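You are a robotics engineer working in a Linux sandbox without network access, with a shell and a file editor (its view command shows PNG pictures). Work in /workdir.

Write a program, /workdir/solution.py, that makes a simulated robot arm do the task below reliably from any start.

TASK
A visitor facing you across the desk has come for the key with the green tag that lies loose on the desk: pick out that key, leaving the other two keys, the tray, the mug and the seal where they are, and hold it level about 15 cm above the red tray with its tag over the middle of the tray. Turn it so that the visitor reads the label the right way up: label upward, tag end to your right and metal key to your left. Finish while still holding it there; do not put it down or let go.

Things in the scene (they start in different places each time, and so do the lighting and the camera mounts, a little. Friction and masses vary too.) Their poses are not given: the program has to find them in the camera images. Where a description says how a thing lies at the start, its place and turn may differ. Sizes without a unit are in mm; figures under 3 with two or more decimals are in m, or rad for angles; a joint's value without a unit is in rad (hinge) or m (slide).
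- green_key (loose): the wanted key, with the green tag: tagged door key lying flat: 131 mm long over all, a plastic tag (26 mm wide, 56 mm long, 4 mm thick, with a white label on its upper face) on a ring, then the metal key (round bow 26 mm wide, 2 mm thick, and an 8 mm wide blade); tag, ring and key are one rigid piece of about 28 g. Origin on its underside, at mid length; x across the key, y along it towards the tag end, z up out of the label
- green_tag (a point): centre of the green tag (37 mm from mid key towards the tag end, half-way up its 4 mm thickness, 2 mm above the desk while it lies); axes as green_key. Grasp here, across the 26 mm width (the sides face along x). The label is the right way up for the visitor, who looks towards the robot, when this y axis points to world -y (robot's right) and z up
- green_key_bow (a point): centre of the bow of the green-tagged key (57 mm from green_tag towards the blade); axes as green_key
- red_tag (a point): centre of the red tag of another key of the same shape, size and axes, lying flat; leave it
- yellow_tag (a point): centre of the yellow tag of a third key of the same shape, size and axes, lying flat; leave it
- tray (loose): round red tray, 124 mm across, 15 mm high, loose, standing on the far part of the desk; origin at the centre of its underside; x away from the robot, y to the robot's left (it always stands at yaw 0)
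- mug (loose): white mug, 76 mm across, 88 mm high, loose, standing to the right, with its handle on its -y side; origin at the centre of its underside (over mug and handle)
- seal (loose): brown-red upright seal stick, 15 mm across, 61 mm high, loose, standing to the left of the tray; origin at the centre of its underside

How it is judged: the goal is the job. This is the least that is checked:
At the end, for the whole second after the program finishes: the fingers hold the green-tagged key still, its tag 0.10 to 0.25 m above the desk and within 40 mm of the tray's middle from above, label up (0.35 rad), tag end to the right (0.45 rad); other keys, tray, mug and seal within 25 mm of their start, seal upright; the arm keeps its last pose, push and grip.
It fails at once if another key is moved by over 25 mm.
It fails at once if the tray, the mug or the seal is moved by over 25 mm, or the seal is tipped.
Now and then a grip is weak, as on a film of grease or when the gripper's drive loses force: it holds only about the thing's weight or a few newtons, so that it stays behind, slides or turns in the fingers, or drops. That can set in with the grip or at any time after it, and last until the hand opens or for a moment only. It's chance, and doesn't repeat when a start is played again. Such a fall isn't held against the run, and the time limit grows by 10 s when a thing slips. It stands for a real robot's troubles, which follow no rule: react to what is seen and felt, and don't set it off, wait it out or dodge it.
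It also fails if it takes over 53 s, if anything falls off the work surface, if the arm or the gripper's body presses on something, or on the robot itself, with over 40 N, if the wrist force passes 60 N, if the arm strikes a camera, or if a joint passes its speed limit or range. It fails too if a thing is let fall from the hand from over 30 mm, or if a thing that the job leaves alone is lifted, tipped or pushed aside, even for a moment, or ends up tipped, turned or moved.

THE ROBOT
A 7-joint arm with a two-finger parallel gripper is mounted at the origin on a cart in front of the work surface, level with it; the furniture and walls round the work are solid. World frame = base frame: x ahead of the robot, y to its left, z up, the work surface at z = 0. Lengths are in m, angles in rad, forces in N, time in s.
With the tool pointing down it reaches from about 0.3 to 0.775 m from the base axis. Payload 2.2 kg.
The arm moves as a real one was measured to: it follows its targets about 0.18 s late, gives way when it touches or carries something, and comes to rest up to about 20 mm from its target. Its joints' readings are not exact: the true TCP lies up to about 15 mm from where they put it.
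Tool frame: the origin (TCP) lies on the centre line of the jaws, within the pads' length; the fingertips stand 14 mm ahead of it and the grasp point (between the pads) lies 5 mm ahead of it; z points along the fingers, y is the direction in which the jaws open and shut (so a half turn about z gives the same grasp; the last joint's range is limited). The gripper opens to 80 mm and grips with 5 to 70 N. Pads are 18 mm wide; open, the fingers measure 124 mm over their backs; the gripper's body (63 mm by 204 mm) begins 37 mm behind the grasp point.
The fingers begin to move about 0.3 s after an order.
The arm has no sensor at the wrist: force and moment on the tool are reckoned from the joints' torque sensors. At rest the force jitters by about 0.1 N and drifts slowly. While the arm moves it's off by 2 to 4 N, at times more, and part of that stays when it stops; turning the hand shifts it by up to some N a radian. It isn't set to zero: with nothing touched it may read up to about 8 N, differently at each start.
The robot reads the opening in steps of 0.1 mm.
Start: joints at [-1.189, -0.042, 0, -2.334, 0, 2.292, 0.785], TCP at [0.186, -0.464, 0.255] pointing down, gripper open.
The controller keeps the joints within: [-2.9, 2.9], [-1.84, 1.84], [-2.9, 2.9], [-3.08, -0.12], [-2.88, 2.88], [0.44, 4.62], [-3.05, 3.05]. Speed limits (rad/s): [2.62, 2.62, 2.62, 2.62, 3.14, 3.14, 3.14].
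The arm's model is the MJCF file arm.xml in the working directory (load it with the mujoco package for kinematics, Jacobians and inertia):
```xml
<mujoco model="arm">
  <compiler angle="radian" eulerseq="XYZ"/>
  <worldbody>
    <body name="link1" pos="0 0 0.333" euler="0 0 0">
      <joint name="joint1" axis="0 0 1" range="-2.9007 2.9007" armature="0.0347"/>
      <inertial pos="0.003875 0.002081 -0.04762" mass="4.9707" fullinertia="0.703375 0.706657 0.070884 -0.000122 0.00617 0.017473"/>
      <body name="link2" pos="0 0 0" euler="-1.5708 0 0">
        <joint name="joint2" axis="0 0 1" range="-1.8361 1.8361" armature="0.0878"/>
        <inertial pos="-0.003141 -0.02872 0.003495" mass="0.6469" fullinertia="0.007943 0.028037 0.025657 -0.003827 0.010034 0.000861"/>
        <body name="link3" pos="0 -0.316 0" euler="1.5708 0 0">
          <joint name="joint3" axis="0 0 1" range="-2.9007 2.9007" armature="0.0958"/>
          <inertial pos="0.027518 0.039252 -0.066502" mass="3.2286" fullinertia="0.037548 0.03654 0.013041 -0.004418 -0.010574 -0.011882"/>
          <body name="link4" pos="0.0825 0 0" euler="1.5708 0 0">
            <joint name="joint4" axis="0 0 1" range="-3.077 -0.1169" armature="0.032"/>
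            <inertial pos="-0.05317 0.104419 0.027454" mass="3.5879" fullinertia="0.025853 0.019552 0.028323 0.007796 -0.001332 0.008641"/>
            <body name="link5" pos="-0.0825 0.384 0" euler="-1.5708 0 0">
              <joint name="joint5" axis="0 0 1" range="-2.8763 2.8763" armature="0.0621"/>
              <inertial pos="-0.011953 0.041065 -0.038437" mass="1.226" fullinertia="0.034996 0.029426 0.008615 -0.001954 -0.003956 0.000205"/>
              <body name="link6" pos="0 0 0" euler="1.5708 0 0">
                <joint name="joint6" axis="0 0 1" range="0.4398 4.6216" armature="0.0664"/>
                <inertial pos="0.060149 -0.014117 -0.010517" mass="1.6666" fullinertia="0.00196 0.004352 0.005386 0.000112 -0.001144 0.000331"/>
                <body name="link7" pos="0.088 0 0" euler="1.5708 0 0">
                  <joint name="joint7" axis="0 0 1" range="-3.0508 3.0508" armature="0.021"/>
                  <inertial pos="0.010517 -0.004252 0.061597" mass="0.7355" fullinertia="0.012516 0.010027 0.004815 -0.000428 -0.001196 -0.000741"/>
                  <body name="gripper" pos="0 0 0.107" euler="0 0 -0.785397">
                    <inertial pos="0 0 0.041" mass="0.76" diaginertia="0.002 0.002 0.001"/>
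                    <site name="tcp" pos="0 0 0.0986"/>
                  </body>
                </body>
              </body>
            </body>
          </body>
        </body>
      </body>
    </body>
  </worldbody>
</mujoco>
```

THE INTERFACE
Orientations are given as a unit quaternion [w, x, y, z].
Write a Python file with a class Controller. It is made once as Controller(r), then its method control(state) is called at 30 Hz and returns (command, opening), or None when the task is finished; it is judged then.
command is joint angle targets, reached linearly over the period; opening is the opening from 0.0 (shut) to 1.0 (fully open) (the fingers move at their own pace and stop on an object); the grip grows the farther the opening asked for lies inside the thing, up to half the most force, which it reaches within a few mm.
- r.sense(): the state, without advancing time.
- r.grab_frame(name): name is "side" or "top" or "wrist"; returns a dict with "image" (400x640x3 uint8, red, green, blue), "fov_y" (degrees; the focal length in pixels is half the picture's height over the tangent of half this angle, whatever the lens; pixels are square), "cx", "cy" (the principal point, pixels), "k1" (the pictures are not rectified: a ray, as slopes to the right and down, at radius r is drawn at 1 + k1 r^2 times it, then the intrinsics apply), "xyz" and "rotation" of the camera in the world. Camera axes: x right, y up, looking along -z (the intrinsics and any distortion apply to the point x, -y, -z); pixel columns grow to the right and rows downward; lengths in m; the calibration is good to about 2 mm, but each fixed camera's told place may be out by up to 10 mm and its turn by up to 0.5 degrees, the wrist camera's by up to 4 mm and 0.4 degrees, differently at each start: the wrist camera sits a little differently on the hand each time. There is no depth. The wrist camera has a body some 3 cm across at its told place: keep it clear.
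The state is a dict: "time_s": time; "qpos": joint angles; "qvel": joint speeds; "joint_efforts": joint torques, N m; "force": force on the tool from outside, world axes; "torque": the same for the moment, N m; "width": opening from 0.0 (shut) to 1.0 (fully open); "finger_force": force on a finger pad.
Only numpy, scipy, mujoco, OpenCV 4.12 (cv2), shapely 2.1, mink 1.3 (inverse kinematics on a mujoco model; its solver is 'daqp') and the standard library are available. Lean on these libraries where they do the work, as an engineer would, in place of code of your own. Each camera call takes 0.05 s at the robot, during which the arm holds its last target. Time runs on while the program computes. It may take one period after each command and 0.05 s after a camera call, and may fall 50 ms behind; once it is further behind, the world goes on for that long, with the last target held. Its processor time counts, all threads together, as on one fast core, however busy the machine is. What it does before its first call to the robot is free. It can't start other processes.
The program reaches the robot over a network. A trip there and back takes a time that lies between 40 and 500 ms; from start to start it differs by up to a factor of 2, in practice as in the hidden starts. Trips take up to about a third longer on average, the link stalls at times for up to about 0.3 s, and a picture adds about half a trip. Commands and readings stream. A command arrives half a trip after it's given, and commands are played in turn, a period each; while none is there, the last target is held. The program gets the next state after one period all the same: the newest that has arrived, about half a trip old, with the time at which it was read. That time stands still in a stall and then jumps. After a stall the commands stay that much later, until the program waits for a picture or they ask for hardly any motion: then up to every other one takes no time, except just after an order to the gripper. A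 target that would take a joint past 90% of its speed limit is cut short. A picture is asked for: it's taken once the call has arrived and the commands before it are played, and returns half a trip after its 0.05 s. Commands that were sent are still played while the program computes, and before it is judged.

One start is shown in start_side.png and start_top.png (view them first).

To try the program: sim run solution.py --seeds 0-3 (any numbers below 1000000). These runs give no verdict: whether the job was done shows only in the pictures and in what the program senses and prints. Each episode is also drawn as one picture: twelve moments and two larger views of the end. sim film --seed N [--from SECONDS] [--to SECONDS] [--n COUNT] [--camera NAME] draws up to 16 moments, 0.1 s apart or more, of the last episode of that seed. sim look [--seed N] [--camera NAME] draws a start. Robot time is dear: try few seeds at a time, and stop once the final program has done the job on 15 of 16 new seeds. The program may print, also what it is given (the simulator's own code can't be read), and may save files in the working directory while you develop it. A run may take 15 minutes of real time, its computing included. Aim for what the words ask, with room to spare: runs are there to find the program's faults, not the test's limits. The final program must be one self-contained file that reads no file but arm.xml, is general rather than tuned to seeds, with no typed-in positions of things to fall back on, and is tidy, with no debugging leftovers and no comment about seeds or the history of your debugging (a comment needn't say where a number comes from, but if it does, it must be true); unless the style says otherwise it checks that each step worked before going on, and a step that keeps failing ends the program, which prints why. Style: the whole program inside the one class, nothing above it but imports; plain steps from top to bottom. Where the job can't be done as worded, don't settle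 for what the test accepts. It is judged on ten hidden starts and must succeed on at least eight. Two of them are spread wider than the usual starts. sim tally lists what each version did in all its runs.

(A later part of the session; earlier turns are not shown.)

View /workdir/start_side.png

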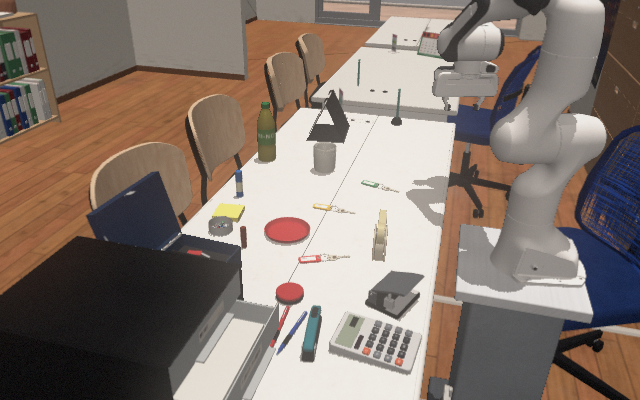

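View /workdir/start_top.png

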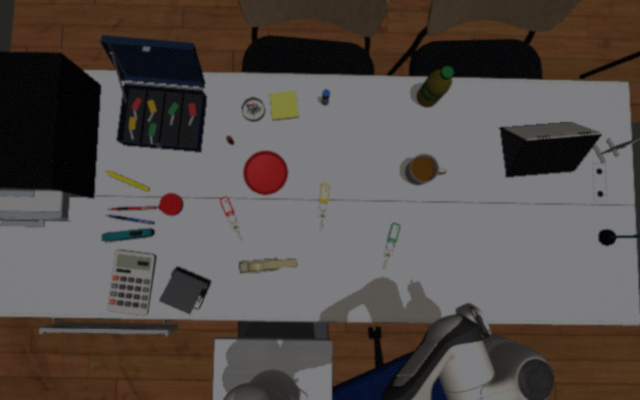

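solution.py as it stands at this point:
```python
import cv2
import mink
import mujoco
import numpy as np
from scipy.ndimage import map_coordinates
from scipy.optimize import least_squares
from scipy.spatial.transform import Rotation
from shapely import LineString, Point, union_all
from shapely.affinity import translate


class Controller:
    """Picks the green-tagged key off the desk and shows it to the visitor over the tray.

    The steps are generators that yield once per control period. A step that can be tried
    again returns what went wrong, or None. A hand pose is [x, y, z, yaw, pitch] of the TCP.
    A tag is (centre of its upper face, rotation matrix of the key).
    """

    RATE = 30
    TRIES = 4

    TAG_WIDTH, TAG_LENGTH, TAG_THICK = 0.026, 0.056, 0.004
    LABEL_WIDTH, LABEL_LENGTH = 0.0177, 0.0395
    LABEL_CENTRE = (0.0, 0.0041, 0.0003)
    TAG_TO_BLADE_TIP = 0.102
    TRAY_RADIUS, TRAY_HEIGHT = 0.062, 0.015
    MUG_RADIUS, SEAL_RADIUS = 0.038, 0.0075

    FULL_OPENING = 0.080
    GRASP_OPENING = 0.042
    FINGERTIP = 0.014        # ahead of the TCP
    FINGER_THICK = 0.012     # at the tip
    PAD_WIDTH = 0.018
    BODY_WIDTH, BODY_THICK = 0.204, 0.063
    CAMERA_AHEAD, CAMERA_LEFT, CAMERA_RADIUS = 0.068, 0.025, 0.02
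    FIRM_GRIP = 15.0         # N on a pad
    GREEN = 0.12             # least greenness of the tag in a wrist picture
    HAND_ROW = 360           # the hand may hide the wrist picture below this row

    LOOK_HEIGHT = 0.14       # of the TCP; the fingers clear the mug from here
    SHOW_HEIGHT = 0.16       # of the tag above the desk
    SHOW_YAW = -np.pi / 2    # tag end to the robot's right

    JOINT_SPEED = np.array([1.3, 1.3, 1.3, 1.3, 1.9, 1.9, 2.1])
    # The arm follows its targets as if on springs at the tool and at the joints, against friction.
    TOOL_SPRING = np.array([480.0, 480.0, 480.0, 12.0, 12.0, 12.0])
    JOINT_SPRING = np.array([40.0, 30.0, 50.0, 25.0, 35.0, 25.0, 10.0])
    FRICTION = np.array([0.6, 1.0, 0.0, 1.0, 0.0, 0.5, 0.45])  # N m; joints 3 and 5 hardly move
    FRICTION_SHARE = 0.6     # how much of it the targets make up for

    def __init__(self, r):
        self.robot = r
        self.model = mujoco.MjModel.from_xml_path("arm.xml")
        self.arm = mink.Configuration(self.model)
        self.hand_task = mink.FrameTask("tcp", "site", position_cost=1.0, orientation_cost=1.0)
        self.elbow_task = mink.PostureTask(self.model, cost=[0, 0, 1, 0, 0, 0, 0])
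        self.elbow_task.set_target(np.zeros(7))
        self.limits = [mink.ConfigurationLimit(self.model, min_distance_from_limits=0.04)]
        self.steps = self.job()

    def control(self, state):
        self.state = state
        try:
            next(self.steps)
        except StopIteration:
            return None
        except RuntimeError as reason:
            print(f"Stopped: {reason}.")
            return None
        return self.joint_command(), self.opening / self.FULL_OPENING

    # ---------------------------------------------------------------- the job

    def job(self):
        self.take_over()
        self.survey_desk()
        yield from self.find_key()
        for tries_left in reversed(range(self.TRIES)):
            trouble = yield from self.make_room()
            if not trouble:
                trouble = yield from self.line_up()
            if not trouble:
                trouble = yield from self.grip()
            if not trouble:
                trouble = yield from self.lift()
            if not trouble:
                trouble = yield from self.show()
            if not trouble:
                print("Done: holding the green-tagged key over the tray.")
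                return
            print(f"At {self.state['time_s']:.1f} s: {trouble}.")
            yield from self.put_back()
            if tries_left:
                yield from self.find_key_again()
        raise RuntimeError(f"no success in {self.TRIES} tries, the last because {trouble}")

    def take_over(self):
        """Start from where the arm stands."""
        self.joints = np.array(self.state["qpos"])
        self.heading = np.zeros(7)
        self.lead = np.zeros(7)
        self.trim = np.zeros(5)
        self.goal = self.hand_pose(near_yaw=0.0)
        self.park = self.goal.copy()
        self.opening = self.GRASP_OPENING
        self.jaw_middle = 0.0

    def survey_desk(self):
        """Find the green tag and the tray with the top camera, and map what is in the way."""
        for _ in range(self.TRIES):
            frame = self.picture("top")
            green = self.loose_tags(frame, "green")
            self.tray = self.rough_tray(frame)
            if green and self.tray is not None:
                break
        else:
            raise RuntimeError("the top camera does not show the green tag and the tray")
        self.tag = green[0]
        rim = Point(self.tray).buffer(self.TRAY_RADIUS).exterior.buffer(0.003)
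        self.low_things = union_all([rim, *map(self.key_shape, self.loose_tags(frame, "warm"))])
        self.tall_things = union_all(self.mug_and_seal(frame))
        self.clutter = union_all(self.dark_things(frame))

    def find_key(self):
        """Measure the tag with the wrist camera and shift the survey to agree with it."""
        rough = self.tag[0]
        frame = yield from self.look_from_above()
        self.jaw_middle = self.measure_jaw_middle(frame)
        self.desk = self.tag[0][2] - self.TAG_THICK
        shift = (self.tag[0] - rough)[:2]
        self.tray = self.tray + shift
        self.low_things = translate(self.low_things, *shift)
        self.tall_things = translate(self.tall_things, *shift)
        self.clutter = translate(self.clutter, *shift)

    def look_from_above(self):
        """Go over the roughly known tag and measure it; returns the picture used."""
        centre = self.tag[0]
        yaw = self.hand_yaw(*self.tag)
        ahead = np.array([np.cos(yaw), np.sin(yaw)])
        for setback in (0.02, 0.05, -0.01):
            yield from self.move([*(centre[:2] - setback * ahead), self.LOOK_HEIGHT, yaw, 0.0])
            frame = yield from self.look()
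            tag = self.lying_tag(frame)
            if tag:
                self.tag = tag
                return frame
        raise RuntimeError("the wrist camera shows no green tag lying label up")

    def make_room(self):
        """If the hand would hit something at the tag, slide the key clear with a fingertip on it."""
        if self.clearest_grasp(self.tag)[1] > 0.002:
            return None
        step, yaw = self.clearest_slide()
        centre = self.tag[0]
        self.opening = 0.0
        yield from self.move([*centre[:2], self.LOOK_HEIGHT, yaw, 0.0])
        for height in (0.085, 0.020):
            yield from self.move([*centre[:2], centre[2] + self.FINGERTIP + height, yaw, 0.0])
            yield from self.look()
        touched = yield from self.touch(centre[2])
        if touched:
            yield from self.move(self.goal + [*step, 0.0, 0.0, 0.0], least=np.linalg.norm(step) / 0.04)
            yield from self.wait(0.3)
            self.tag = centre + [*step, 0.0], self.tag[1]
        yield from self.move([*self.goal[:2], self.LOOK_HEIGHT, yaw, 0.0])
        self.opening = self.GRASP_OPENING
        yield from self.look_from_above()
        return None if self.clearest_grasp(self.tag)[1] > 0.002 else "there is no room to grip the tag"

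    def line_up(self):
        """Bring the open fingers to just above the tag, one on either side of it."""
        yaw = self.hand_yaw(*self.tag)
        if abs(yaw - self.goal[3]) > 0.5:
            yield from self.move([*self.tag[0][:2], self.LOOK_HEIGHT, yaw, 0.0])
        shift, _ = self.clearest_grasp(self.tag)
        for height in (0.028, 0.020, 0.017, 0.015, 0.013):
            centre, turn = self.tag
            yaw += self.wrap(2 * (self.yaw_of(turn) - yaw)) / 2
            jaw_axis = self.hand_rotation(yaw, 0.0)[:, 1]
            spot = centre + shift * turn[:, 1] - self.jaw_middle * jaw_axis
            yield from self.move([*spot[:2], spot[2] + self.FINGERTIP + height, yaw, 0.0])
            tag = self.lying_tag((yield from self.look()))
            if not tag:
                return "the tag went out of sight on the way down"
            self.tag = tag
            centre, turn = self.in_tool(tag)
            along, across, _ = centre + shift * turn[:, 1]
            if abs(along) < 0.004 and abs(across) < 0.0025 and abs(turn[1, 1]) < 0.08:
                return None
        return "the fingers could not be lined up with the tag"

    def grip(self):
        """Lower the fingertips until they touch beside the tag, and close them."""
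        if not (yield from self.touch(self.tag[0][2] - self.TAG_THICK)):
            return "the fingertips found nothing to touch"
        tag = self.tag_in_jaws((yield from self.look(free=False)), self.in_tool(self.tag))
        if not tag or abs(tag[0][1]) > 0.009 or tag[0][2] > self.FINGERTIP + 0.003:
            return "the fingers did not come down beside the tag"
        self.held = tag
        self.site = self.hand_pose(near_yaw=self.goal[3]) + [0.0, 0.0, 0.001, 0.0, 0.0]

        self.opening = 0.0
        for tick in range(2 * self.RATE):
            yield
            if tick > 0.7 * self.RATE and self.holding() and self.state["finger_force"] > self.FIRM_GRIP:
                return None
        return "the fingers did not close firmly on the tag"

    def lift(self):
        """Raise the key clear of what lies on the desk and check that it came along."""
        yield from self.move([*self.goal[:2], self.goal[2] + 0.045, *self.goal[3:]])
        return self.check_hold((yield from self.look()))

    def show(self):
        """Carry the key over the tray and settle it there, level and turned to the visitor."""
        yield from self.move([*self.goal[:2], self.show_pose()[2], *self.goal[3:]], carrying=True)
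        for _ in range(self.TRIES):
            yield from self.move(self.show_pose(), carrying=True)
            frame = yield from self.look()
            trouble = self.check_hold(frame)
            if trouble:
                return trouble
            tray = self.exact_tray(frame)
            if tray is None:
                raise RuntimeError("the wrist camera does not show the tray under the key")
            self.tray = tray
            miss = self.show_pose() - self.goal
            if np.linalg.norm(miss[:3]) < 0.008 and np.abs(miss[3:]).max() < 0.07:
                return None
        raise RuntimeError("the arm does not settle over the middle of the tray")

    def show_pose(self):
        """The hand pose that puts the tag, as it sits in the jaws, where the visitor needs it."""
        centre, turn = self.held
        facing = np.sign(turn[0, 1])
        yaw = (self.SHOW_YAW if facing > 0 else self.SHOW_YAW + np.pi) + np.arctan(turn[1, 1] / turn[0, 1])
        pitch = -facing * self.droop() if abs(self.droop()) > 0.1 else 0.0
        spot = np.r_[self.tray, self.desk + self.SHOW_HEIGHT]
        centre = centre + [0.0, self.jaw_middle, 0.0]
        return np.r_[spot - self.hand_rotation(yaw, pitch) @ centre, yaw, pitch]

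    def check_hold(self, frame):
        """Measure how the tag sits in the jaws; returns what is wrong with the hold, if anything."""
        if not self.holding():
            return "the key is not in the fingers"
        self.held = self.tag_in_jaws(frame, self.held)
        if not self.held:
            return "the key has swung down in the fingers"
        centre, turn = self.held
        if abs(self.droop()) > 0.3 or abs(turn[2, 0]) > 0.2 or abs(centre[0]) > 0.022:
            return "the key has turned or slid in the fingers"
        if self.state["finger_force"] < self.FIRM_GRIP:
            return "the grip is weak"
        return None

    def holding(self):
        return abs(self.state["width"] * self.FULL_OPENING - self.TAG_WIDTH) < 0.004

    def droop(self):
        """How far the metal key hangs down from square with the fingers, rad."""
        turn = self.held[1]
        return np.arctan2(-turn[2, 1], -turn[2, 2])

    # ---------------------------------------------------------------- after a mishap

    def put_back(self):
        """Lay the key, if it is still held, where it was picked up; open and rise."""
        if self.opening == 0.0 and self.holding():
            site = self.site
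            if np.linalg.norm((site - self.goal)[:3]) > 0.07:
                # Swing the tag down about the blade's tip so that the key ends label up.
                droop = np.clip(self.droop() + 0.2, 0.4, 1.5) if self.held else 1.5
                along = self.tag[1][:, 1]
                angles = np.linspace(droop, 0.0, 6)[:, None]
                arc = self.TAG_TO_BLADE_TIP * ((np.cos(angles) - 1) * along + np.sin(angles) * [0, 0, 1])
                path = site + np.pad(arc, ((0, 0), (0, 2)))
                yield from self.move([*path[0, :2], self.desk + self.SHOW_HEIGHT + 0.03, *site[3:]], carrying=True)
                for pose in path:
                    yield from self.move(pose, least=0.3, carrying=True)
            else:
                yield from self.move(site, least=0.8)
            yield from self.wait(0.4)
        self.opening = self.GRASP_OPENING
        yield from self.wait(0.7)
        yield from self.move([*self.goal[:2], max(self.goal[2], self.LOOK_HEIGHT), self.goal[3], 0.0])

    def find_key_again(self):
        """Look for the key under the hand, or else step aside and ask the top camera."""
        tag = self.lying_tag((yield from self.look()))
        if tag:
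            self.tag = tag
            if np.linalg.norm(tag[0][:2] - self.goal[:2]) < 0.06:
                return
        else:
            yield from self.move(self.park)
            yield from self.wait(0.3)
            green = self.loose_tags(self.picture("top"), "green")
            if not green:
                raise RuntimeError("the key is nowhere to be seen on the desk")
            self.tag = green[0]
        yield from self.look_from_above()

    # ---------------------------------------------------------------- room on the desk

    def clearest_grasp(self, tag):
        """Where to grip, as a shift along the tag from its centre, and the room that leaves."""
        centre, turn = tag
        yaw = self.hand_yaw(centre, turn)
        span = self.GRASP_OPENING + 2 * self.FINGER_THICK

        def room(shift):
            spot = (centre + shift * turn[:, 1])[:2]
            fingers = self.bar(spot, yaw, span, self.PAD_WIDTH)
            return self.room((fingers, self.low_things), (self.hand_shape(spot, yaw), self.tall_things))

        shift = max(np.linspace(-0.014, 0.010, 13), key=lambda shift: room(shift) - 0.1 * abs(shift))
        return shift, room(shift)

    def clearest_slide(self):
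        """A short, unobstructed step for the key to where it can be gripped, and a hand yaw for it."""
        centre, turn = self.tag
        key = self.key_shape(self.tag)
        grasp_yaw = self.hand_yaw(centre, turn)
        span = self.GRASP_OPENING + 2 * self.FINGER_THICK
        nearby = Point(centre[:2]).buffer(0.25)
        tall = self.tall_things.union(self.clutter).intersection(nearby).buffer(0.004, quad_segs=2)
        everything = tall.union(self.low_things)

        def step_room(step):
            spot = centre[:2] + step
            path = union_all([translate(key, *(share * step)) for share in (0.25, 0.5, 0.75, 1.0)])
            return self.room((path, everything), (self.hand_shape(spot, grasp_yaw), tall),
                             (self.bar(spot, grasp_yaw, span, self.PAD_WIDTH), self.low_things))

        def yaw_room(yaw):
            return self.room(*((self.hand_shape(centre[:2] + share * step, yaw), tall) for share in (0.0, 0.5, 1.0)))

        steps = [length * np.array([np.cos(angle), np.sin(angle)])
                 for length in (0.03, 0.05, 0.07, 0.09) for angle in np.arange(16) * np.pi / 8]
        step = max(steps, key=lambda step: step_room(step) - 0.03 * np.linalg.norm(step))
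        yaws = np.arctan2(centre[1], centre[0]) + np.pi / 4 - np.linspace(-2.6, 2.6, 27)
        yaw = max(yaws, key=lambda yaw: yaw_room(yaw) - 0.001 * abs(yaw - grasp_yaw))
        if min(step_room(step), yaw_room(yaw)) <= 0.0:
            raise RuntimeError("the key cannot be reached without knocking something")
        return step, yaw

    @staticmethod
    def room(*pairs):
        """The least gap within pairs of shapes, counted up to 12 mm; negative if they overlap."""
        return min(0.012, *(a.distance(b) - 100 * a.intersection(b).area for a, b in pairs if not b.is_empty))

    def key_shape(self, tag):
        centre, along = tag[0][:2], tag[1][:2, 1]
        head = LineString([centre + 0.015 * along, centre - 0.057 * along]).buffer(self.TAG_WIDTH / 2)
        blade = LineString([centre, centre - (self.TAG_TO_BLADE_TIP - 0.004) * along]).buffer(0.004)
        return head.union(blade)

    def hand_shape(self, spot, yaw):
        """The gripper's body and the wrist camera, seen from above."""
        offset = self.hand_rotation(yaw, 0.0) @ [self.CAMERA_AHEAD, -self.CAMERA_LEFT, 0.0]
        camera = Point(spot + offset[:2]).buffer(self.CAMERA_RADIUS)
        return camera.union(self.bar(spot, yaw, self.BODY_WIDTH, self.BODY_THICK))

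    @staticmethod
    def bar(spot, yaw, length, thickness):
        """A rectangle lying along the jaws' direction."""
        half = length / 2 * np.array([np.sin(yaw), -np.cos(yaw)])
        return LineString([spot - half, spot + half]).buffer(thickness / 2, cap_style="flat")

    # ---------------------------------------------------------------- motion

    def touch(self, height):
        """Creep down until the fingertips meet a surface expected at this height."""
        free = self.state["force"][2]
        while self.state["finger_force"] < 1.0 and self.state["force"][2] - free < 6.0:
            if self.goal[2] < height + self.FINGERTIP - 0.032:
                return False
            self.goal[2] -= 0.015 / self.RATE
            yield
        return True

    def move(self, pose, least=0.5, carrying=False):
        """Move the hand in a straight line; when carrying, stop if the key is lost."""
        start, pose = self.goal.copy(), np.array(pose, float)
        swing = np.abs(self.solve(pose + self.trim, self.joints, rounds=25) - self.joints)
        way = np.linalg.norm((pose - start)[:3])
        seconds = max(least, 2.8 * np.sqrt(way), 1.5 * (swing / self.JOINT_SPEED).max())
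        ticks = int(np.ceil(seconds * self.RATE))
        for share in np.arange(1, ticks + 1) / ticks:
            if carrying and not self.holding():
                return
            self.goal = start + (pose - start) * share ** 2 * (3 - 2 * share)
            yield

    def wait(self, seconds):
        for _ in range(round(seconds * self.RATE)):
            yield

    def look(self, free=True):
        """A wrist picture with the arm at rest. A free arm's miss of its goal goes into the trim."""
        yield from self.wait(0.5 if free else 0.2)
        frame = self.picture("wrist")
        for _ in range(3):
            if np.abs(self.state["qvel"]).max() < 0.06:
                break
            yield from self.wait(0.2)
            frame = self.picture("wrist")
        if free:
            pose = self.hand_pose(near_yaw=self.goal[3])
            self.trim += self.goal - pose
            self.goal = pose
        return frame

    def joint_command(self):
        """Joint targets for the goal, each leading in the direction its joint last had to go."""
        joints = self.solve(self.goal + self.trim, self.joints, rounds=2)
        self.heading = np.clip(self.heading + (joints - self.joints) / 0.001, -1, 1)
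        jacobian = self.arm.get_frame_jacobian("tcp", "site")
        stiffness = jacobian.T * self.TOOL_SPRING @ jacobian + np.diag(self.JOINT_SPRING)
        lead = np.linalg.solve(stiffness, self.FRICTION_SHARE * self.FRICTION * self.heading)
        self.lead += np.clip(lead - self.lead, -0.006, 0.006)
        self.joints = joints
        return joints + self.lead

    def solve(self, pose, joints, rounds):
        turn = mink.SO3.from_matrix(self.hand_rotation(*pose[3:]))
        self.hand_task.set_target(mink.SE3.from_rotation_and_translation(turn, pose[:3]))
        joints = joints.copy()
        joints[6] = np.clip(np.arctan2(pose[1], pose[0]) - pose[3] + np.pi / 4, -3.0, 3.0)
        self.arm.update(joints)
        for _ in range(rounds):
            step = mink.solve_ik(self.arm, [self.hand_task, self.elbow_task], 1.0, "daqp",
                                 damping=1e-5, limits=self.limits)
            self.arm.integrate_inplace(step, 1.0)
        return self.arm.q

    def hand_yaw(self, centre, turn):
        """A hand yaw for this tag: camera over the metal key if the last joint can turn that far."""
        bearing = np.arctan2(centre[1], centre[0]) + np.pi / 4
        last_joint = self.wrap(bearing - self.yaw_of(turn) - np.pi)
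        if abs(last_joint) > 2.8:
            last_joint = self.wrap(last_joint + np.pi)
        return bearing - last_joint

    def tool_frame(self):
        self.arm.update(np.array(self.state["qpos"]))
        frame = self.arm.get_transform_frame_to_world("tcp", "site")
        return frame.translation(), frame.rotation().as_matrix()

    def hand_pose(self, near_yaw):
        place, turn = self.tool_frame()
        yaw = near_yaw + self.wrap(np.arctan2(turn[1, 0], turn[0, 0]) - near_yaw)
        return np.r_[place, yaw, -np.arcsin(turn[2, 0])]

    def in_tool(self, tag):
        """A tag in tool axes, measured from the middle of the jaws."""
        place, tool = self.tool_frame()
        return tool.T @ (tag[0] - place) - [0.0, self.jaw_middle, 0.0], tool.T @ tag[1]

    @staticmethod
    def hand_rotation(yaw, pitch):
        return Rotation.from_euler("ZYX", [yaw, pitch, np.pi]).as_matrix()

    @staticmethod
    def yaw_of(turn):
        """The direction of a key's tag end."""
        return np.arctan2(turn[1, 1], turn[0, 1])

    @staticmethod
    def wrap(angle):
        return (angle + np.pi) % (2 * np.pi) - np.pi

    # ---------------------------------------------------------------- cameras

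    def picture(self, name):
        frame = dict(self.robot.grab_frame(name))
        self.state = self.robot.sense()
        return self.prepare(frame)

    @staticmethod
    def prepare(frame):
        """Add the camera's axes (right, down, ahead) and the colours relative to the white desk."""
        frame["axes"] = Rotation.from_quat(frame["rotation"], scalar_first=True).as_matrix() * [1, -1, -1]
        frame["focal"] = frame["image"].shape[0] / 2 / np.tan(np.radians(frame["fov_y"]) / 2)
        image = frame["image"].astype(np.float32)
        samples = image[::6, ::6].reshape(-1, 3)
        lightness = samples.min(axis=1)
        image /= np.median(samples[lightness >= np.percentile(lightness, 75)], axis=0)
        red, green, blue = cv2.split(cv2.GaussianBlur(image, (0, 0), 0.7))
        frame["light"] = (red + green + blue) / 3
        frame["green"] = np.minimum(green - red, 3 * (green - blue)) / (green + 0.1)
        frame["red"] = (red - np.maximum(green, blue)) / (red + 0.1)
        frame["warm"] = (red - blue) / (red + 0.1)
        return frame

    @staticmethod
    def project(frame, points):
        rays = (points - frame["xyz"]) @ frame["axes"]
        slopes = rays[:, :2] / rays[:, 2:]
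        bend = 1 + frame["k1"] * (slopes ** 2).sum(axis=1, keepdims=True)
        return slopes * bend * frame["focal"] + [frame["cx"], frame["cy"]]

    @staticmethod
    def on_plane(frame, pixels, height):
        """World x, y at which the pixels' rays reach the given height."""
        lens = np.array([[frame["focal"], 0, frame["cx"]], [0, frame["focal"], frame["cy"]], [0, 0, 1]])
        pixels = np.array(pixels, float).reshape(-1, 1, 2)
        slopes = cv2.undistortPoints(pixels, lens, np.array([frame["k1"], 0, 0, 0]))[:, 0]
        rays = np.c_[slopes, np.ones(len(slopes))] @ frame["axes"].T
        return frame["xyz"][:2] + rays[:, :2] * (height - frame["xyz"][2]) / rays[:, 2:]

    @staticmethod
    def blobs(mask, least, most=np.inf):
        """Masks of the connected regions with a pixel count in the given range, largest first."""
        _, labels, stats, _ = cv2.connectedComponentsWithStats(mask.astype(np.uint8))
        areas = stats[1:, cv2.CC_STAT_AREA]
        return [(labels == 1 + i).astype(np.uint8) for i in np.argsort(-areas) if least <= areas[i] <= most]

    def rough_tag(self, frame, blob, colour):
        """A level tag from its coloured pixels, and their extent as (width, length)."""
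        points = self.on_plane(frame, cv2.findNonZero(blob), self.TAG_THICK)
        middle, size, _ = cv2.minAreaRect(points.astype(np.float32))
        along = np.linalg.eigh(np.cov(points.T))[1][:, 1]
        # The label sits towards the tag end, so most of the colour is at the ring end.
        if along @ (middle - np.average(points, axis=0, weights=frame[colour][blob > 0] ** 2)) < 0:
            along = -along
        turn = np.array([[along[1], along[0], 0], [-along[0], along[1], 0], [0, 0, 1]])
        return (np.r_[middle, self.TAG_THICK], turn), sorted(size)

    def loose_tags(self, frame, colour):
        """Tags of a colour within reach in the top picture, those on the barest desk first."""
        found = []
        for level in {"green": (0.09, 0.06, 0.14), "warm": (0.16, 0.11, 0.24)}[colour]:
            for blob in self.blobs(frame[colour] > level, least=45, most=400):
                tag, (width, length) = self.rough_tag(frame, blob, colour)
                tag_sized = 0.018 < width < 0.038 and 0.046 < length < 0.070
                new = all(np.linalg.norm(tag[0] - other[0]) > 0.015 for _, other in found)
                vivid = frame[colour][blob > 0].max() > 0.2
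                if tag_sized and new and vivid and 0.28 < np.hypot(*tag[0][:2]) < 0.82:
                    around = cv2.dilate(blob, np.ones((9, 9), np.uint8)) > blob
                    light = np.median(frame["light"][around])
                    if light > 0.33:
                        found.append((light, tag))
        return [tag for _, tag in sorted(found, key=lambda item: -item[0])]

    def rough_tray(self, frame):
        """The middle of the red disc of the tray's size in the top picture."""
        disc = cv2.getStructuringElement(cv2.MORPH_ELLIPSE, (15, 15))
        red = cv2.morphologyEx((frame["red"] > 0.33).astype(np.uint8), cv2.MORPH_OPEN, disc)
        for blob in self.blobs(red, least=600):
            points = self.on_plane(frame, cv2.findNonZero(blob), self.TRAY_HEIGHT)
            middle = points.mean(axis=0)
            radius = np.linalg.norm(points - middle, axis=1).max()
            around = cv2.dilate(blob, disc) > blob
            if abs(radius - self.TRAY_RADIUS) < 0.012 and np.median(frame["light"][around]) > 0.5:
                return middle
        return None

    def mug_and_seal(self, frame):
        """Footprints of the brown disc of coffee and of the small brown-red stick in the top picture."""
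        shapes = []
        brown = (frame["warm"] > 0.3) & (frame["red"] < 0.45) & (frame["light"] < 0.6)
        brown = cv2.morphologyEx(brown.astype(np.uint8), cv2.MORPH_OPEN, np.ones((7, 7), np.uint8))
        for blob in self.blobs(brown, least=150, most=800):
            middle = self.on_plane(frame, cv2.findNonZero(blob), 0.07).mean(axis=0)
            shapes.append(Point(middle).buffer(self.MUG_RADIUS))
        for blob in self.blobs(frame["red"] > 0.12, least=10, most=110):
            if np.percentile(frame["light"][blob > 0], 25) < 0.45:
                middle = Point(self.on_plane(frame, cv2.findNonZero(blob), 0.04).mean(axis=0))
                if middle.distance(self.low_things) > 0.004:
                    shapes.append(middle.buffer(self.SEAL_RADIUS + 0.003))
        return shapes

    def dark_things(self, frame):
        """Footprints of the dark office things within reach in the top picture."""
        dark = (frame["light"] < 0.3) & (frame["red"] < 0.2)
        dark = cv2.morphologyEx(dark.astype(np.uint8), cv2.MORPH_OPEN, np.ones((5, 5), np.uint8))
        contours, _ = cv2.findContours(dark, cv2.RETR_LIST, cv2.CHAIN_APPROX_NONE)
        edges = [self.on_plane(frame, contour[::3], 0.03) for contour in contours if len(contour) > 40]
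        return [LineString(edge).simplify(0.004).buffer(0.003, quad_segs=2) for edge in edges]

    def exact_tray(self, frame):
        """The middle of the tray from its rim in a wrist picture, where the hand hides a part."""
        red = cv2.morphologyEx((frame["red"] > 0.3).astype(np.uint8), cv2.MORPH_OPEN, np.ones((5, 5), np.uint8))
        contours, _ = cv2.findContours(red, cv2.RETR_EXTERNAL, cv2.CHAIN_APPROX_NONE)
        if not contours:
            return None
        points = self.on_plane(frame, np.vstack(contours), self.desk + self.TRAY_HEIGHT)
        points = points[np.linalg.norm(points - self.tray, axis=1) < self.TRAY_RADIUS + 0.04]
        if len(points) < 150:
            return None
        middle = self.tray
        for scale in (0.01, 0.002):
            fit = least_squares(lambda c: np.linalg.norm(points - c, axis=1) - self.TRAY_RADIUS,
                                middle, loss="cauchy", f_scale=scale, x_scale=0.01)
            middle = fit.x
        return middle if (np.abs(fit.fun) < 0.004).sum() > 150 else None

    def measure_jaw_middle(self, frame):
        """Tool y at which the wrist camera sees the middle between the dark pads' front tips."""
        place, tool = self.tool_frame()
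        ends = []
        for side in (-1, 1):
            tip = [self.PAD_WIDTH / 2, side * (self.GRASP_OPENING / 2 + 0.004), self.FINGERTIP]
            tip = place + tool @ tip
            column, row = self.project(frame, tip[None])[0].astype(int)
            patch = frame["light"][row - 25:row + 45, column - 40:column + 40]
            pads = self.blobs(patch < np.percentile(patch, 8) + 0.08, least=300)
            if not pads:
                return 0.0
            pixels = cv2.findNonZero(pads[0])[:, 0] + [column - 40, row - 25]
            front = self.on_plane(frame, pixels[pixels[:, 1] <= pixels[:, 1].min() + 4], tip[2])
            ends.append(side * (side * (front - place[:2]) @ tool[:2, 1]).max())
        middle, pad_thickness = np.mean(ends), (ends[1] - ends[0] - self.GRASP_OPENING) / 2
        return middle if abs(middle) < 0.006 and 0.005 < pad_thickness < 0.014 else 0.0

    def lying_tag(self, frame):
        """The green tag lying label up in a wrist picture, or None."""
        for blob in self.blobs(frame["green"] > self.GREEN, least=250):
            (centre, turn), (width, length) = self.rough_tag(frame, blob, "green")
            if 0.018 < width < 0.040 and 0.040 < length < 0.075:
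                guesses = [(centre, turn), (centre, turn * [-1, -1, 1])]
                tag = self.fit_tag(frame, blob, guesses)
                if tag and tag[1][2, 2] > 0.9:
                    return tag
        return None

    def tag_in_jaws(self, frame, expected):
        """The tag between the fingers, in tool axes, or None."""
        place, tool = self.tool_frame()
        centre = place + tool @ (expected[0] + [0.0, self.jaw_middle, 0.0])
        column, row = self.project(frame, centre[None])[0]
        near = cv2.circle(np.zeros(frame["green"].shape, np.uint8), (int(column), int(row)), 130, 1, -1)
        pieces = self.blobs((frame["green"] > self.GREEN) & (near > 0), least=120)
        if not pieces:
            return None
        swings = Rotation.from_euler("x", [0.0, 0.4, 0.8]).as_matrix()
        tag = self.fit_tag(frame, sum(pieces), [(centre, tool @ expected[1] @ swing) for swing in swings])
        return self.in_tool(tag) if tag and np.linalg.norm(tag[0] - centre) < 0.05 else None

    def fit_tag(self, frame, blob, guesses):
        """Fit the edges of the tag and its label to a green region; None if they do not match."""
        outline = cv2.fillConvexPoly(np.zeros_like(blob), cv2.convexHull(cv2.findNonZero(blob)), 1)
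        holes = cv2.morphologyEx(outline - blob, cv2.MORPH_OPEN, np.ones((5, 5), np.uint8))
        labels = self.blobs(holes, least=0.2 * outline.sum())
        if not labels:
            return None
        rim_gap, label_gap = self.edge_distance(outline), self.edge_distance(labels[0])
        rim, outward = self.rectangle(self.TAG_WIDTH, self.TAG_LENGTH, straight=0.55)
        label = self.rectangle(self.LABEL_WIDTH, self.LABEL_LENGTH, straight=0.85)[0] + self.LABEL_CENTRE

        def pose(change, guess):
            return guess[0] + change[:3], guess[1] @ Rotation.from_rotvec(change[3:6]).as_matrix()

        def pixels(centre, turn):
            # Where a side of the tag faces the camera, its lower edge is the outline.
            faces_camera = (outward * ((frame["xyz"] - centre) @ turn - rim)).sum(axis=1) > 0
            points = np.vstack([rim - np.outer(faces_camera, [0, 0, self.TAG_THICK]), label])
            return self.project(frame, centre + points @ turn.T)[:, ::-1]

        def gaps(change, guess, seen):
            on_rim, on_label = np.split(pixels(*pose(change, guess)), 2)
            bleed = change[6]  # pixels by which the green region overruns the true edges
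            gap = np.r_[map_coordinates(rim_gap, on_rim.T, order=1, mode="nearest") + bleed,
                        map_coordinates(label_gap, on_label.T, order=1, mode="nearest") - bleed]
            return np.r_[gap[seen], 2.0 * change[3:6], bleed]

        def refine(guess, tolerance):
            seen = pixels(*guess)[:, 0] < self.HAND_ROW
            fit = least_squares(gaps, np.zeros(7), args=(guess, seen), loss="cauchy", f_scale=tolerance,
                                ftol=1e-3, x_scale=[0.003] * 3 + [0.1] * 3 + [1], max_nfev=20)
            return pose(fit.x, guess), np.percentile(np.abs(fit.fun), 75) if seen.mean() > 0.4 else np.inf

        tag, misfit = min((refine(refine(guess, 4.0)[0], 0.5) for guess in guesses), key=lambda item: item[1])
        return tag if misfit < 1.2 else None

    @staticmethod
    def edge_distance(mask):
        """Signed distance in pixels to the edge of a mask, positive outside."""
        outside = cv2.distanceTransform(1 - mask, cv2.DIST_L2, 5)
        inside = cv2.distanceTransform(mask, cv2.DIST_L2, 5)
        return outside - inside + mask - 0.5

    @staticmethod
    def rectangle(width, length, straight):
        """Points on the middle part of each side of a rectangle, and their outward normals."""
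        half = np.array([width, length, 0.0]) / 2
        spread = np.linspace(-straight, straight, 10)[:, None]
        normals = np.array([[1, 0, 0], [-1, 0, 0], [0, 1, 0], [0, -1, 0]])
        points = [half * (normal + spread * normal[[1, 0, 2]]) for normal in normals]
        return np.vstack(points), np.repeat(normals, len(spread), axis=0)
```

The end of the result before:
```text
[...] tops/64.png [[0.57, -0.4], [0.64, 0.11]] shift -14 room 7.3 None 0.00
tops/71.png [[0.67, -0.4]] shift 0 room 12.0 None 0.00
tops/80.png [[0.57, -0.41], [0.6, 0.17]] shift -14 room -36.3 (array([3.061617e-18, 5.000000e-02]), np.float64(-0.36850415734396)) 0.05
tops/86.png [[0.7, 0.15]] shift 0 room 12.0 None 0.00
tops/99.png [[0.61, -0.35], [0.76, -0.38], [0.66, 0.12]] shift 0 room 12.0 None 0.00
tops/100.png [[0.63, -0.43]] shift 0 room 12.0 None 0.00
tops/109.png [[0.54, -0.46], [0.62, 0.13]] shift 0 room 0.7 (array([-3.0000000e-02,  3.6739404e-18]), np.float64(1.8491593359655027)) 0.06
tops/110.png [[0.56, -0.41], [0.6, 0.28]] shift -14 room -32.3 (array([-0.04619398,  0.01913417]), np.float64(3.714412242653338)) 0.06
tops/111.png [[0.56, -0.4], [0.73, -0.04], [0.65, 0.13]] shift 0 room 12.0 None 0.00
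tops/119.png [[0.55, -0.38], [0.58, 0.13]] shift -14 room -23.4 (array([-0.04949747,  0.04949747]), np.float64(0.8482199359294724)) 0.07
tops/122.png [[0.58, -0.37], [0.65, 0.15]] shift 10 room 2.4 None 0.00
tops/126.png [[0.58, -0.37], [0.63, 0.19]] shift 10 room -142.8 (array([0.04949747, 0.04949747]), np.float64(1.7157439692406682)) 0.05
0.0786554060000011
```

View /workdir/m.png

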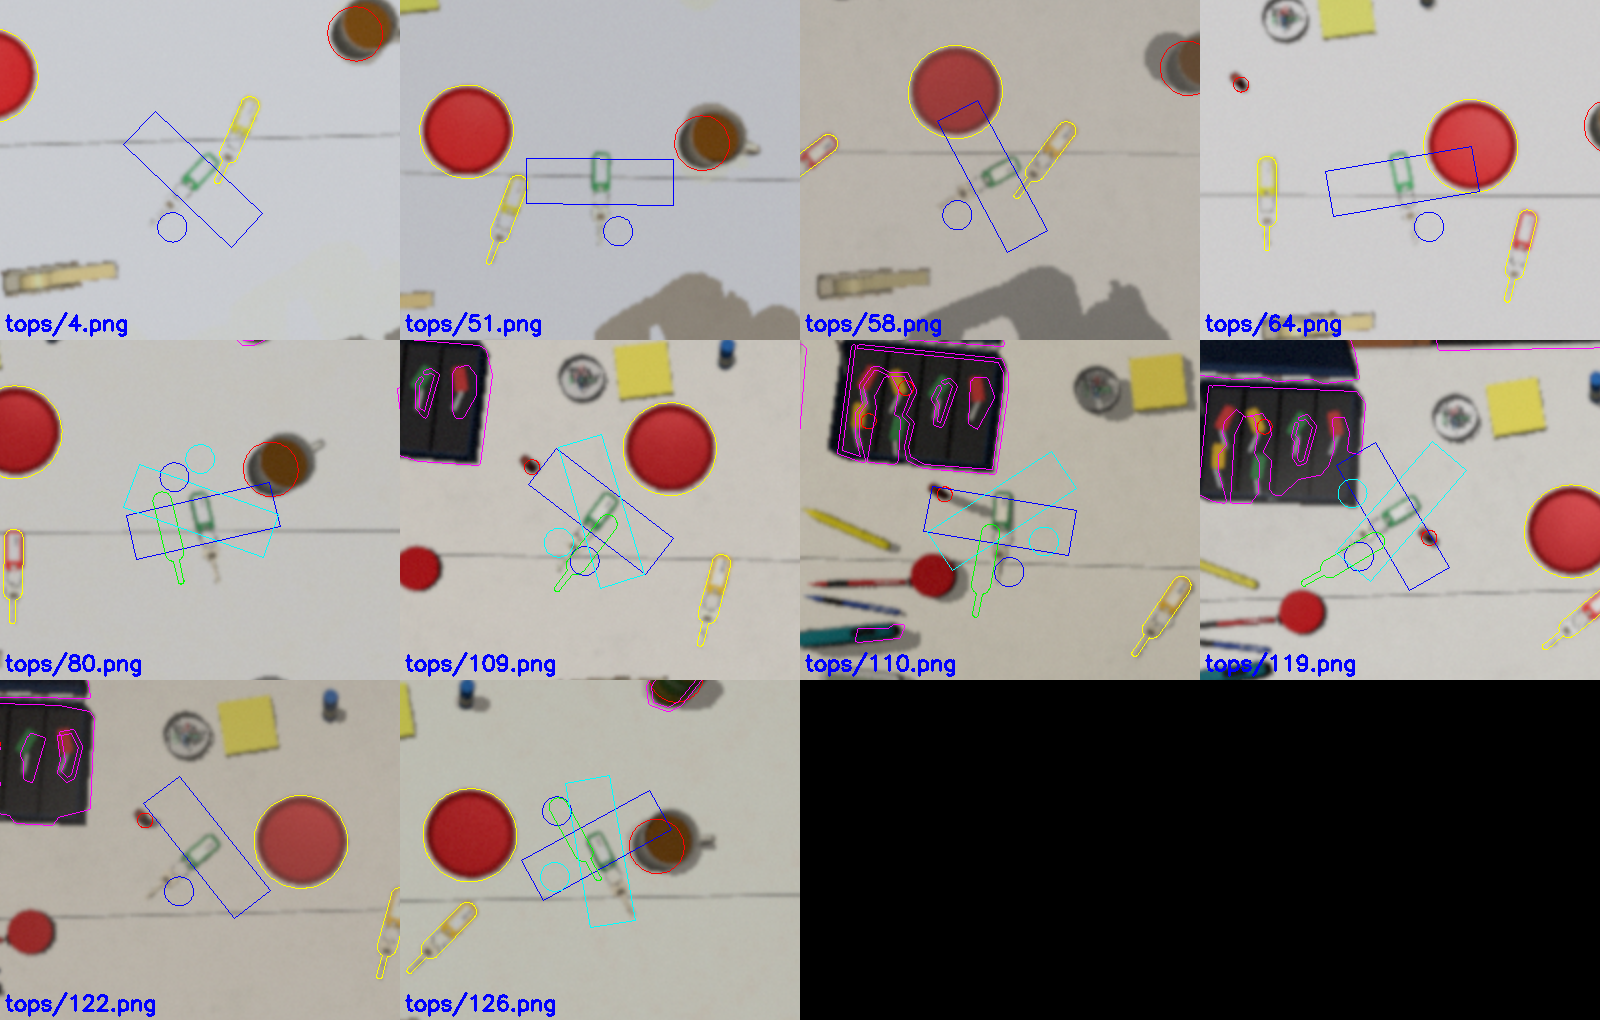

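```bash
cd /workdir; cat > off8.py <<'E'
import pickle,numpy as np,cv2
from solution import *
f0=pickle.load(open('data/probe.pkl','rb'))[1][0][1]; c=Controller(None); out=[]
for s in (20,25,41,86,35,54,71,100):
    im=cv2.imread(f'tops/{s}.png'); f=c.prepare(dict(f0,image=im[...,::-1])); u=390 if s in(20,25,41,86) else 170; sl=np.s_[100:200,u:u+100]
    out.append(np.vstack([cv2.resize(a,None,fx=2.3,fy=2.3,interpolation=0) for a in [np.clip(im[sl]*1.6,0,255).astype('u1')]+[cv2.cvtColor(np.clip(f[k][sl]*g,0,255).astype('u1'),8) for k,g in(('warm',400),('red',400),('light',200))]]))
    if u==390:
        m=cv2.erode((f['warm'][sl]>.17).astype('u1'),np.ones((7,7)))>0; print(s,[np.median(f[k][sl][m]).round(2) for k in('warm','red','light')])
    else:
        for b in c.blobs(f['red'][sl]>.12,4,200): print(s,b.sum(),f['red'][sl][b>0].max(),np.percentile(f['light'][sl][b>0],[0,25,50]))
cv2.imwrite('m.png',np.hstack(out))
E
python off8.py
```

View /workdir/m.png

```text
20 [np.float32(0.28), np.float32(0.16), np.float32(0.46)]
25 [np.float32(0.34), np.float32(0.18), np.float32(0.35)]
41 [np.float32(0.19), np.float32(0.11), np.float32(0.56)]
86 [np.float32(0.32), np.float32(0.17), np.float32(0.4)]
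35 130 0.5281147 [0.29964373 0.34790019 0.41756624]
35 100 0.56376106 [0.44858959 0.51266757 0.51557606]
35 21 0.30452722 [0.37670526 0.4514021  0.49385452]
35 15 0.20637347 [0.53600693 0.57623303 0.59835398]
54 127 0.56561387 [0.25811902 0.31550291 0.39976755]
54 98 0.6166078 [0.48167256 0.50066294 0.50635687]
54 22 0.3248397 [0.34150991 0.46798232 0.52127343]
54 4 0.14524963 [0.64255136 0.6851705  0.70587444]
71 87 0.53627807 [0.30274978 0.37581676 0.44714954]
71 56 0.2460417 [0.72420317 0.76733708 0.79061162]
71 17 0.25715563 [0.38285717 0.45877597 0.48911276]
100 128 0.5331586 [0.29692969 0.34523398 0.4166503 ]
100 63 0.5723279 [0.48048964 0.52422929 0.52680939]
100 21 0.31768557 [0.3627924  0.47331318 0.52547014]
100 12 0.17738613 [0.55083245 0.62276381 0.68315482]
```

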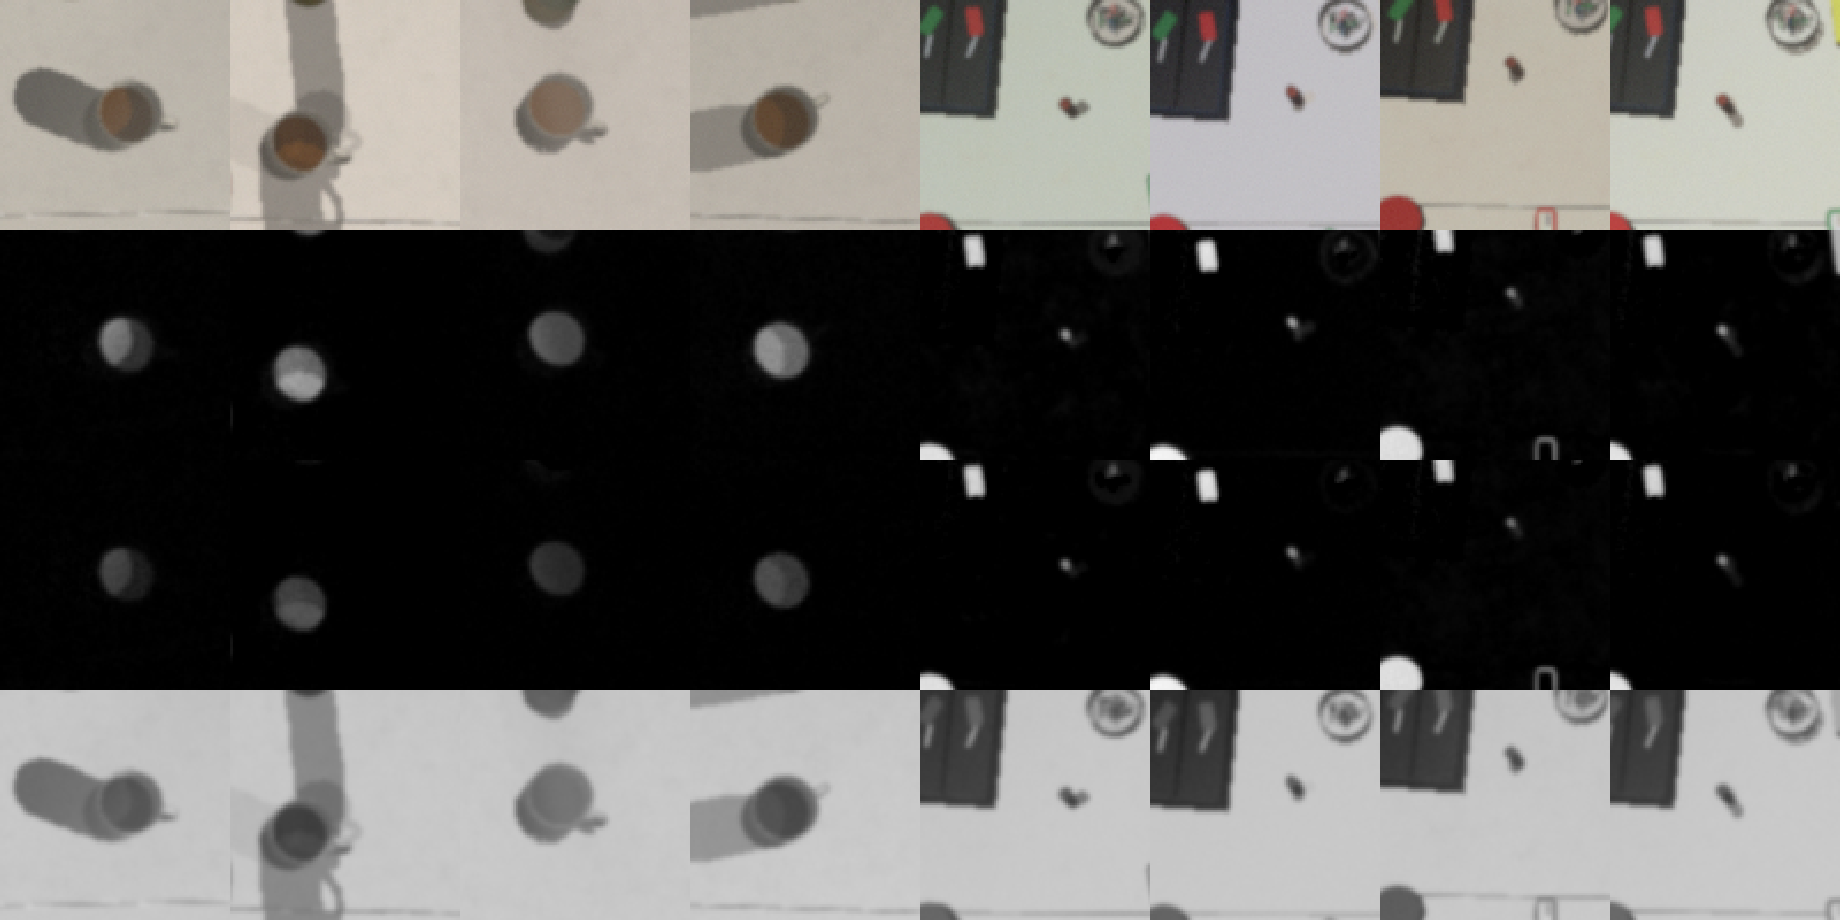

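```bash
cd /workdir; python - <<'E'
s=open('solution.py').read()
def between(a,b,new):
    global s
    i=s.index(a); j=s.index(b,i); s=s[:i]+new+s[j:]
between("    def mug_and_seal","    def exact_tray",'''    def mug_and_seal(self, frame):
        """Footprints under the brown disc of coffee and the seal's small red top in the top picture."""
        shapes = []
        brown = (frame["warm"] > 0.12) & (frame["red"] < 0.8 * frame["warm"]) & (frame["light"] < 0.66)
        brown = cv2.morphologyEx(brown.astype(np.uint8), cv2.MORPH_OPEN, np.ones((7, 7), np.uint8))
        for blob in self.blobs(brown, least=250, most=900):
            points = self.on_plane(frame, cv2.findNonZero(blob), 0.07)
            middle = points.mean(axis=0)
            if np.linalg.norm(points - middle, axis=1).max() < self.MUG_RADIUS + 0.008:
                shapes.append(Point(middle).buffer(self.MUG_RADIUS))
        for blob in self.blobs(frame["red"] > 0.12, least=8, most=110):
            if np.percentile(frame["light"][blob > 0], 25) < 0.53:
                middle = Point(self.on_plane(frame, cv2.findNonZero(blob), 0.045).mean(axis=0))
                if middle.distance(self.low_things) > 0.004:
                    shapes.append(middle.buffer(self.SEAL_RADIUS + 0.003))
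        return shapes

    def office_things(self, frame):
        """Outlines of the dark or red things in the top picture, other than the tray."""
        mask = (frame["light"] < 0.38) | (frame["red"] > 0.33)
        mask = cv2.morphologyEx(mask.astype(np.uint8), cv2.MORPH_OPEN, np.ones((5, 5), np.uint8))
        contours, _ = cv2.findContours(mask, cv2.RETR_LIST, cv2.CHAIN_APPROX_NONE)
        edges = [LineString(self.on_plane(frame, contour[::3], 0.02)) for contour in contours if len(contour) > 40]
        tray = Point(self.tray).buffer(self.TRAY_RADIUS + 0.015)
        return [edge.simplify(0.004).buffer(0.002, quad_segs=2) for edge in edges if not edge.within(tray)]

''')
s=s.replace("self.dark_things(","self.office_things(")
open('solution.py','w').write(s)
E
python off7.py; cat solution.py devtail.py > dev.py; for s in 126 119 110; do sim run dev.py --seeds $s; done
```

```text
tops/2.png [[0.61, -0.43], [0.76, 0.07], [0.65, 0.12]] shift 0 room 12.0 None 0.00
tops/4.png [[0.63, -0.39], [0.57, 0.28]] shift -14 room 7.8 None 0.00
tops/5.png [[0.63, 0.13]] shift 0 room 12.0 None 0.00
tops/22.png [[0.65, 0.07]] shift 0 room 12.0 None 0.00
tops/31.png [[0.58, -0.4], [0.76, 0.07], [0.72, 0.16]] shift 0 room 12.0 None 0.00
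tops/44.png [[0.62, -0.39], [0.76, 0.05], [0.63, 0.16]] shift 0 room 12.0 None 0.00
tops/45.png [[0.63, -0.39], [0.74, 0.07], [0.66, 0.14]] shift 0 room 12.0 None 0.00
tops/51.png [[0.55, -0.4], [0.69, 0.18]] shift -14 room 5.8 None 0.00
tops/52.png [[0.59, -0.4], [0.75, 0.07], [0.65, 0.16]] shift 0 room 12.0 None 0.00
tops/56.png [[0.58, -0.38], [0.74, 0.08], [0.66, 0.17]] shift 0 room 12.0 None 0.00
tops/58.png [[0.62, -0.4], [0.65, 0.17]] shift -14 room 6.4 None 0.00
tops/64.png [[0.57, -0.4], [0.64, 0.11]] shift -14 room 7.3 None 0.00
tops/65.png [[0.63, -0.39], [0.75, 0.07], [0.68, 0.12]] shift 0 room 12.0 None 0.00
tops/67.png [[0.56, -0.44], [0.76, -0.42], [0.64, 0.12]] shift -14 room 12.0 None 0.00
tops/74.png [[0.61, -0.4], [0.76, 0.06], [0.64, 0.12]] shift 0 room 12.0 None 0.00
tops/80.png [[0.57, -0.41], [0.6, 0.16]] shift -14 room -35.6 (array([3.061617e-18, 5.000000e-02]), np.float64(-0.36850415734396)) 0.05
tops/99.png [[0.75, -0.38], [0.66, 0.12]] shift 0 room 12.0 None 0.00
tops/106.png [[0.63, -0.37], [0.74, 0.08], [0.52, 0.24]] shift 0 room 12.0 None 0.00
tops/109.png [[0.54, -0.46], [0.62, 0.13]] shift 0 room -0.2 (array([-3.0000000e-02,  3.6739404e-18]), np.float64(1.8491593359655027)) 0.06
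tops/110.png the key cannot be reached without knocking something
tops/110.png [[0.56, -0.41], [0.6, 0.28]] shift -14 room -32.9 None 0.07
tops/119.png the key cannot be reached without knocking something
tops/119.png [[0.54, -0.38], [0.58, 0.13]] shift -14 room -22.7 None 0.07
tops/122.png [[0.58, -0.37], [0.65, 0.15]] shift 10 room 2.2 None 0.00
tops/126.png [[0.58, -0.37], [0.63, 0.19]] shift 10 room -144.0 (array([0.04949747, 0.04949747]), np.float64(1.7157439692406682)) 0.05
tops/134.png [[0.61, -0.47], [0.74, 0.05], [0.65, 0.09]] shift 0 room 12.0 None 0.00
tops/137.png [[0.66, 0.13]] shift 0 room 12.0 None 0.00
tops/146.png [[0.62, -0.43], [0.75, 0.07], [0.69, 0.16]] shift 0 room 12.0 None 0.00
0.09167423799999952
seed 126: ran (27.72 s, 0.62 s of it while the program computed)
  peaks (forces smoothed over 0.04 s; joint_speed as a share of its limit): {'wrist_N': 4.47, 'joint_speed': 0.64}
  printed:
    3.0 look err [-0.5  4.8 -5.8 -6.1 -0.6] w 42.0 ff 0.0
       lying (array([ 597.9, -326.2,   10.9]), array([ 13.8,  11.5, 123.3]), 0.43)
       shift 10.0 room -170.9 jaw -0.4 desk 6.9 q7 -0.21
    5.3 look err [-4.1 -0.7 -0.8 -2.1 -4.9] w 0.4 ff 0.0
    6.8 look err [ 1.4 -0.4  0.4  2.1 -2.6] w 0.4 ff 0.0
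    13.5 look err [ 5.5 -1.4 -1.  13.9  7.2] w 42.0 ff 0.0
       lying (array([ 650.2, -280.2,   10.9]), array([ 17.6,   2.3, 128. ]), 0.44)
       shift 0.0 room 12.0 jaw -0.4 desk 6.9 q7 -0.07
       shift 0.0 room 12.0 jaw -0.4 desk 6.9 q7 -0.07
    15.2 look err [-5.2  0.1  0.9  0.9  4.7] w 42.0 ff 0.0
       lying (array([ 649.1, -277.6,   10.6]), array([ 5. , -0.4, 43.2]), 0.43)
    16.6 look err [-1.6  0.   1.7  1.3  5.8] w 42.0 ff 0.0
       lying (array([ 649. , -277.4,   10.7]), array([ 1.6,  0.6, 35.5]), 0.43)
    19.2 look err [-0.4  0.1  6.4 -0.1  0.4] w 42.0 ff 1.9
       jaws (array([ 2. , -0.1, 11.1]), 'droop 0.029 roll -0.018 yaw 0.001')
    21.4 look err [ 5.3 -2.9 -2.2 -0.5 -8. ] w 25.1 ff 35.0
       jaws (array([ 0.8, -1.4, 10.8]), 'droop 0.018 roll -0.039 yaw 0.005')
    24.9 look err [ 0.2  3.  -1.2 -0.2  0.4] w 25.1 ff 35.0
       jaws (array([ 0.4, -1.3, 11.5]), 'droop 0.019 roll -0.033 yaw -0.000')
       tray [ 622.9 -144.1] [ 631.4 -143.8]
    26.2 look err [-4.2  1.   1.4 -0.5 -1.2] w 25.1 ff 35.0
       jaws (array([ 0.4, -1.2, 11.6]), 'droop 0.018 roll -0.034 yaw 0.001')
       tray [ 631.4 -143.8] [ 631.4 -143.7]
    Done: holding the green-tagged key over the tray.
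    saved 17
seed 126 drawn, picture: /workdir/pics/film_18_126.png
1 run
seed 119: ran (5.15 s, 0.22 s of it while the program computed)
  peaks (forces smoothed over 0.04 s; joint_speed as a share of its limit): {'wrist_N': 2.25, 'joint_speed': 0.42}
  printed:
    3.6 look err [-3.5  3.  -6.2 -6.7 -0.6] w 42.0 ff 0.0
       lying (array([664.8, 139.1,  10. ]), array([ -9.3,   2.7, 123.8]), -1.06)
       shift -14.0 room -23.5 jaw 2.5 desk 6.0 q7 -1.08
    Stopped: the key cannot be reached without knocking something.
    saved 18
seed 119 drawn, picture: /workdir/pics/film_19_119.png
1 run
seed 110: ran (5.17 s, 0.19 s of it while the program computed)
  peaks (forces smoothed over 0.04 s; joint_speed as a share of its limit): {'wrist_N': 1.35, 'joint_speed': 0.51}
  printed:
    3.7 look err [-4.1  2.5 -6.6 -7.1 -2.2] w 42.0 ff 0.0
       lying (array([619.4, 192.8,  11.1]), array([-15.2,  -3.3, 122.3]), -0.03)
       shift -14.0 room -21.8 jaw 0.0 desk 7.1 q7 -1.98
    Stopped: the key cannot be reached without knocking something.
    saved 19
seed 110 drawn, picture: /workdir/pics/film_20_110.png
1 run
```

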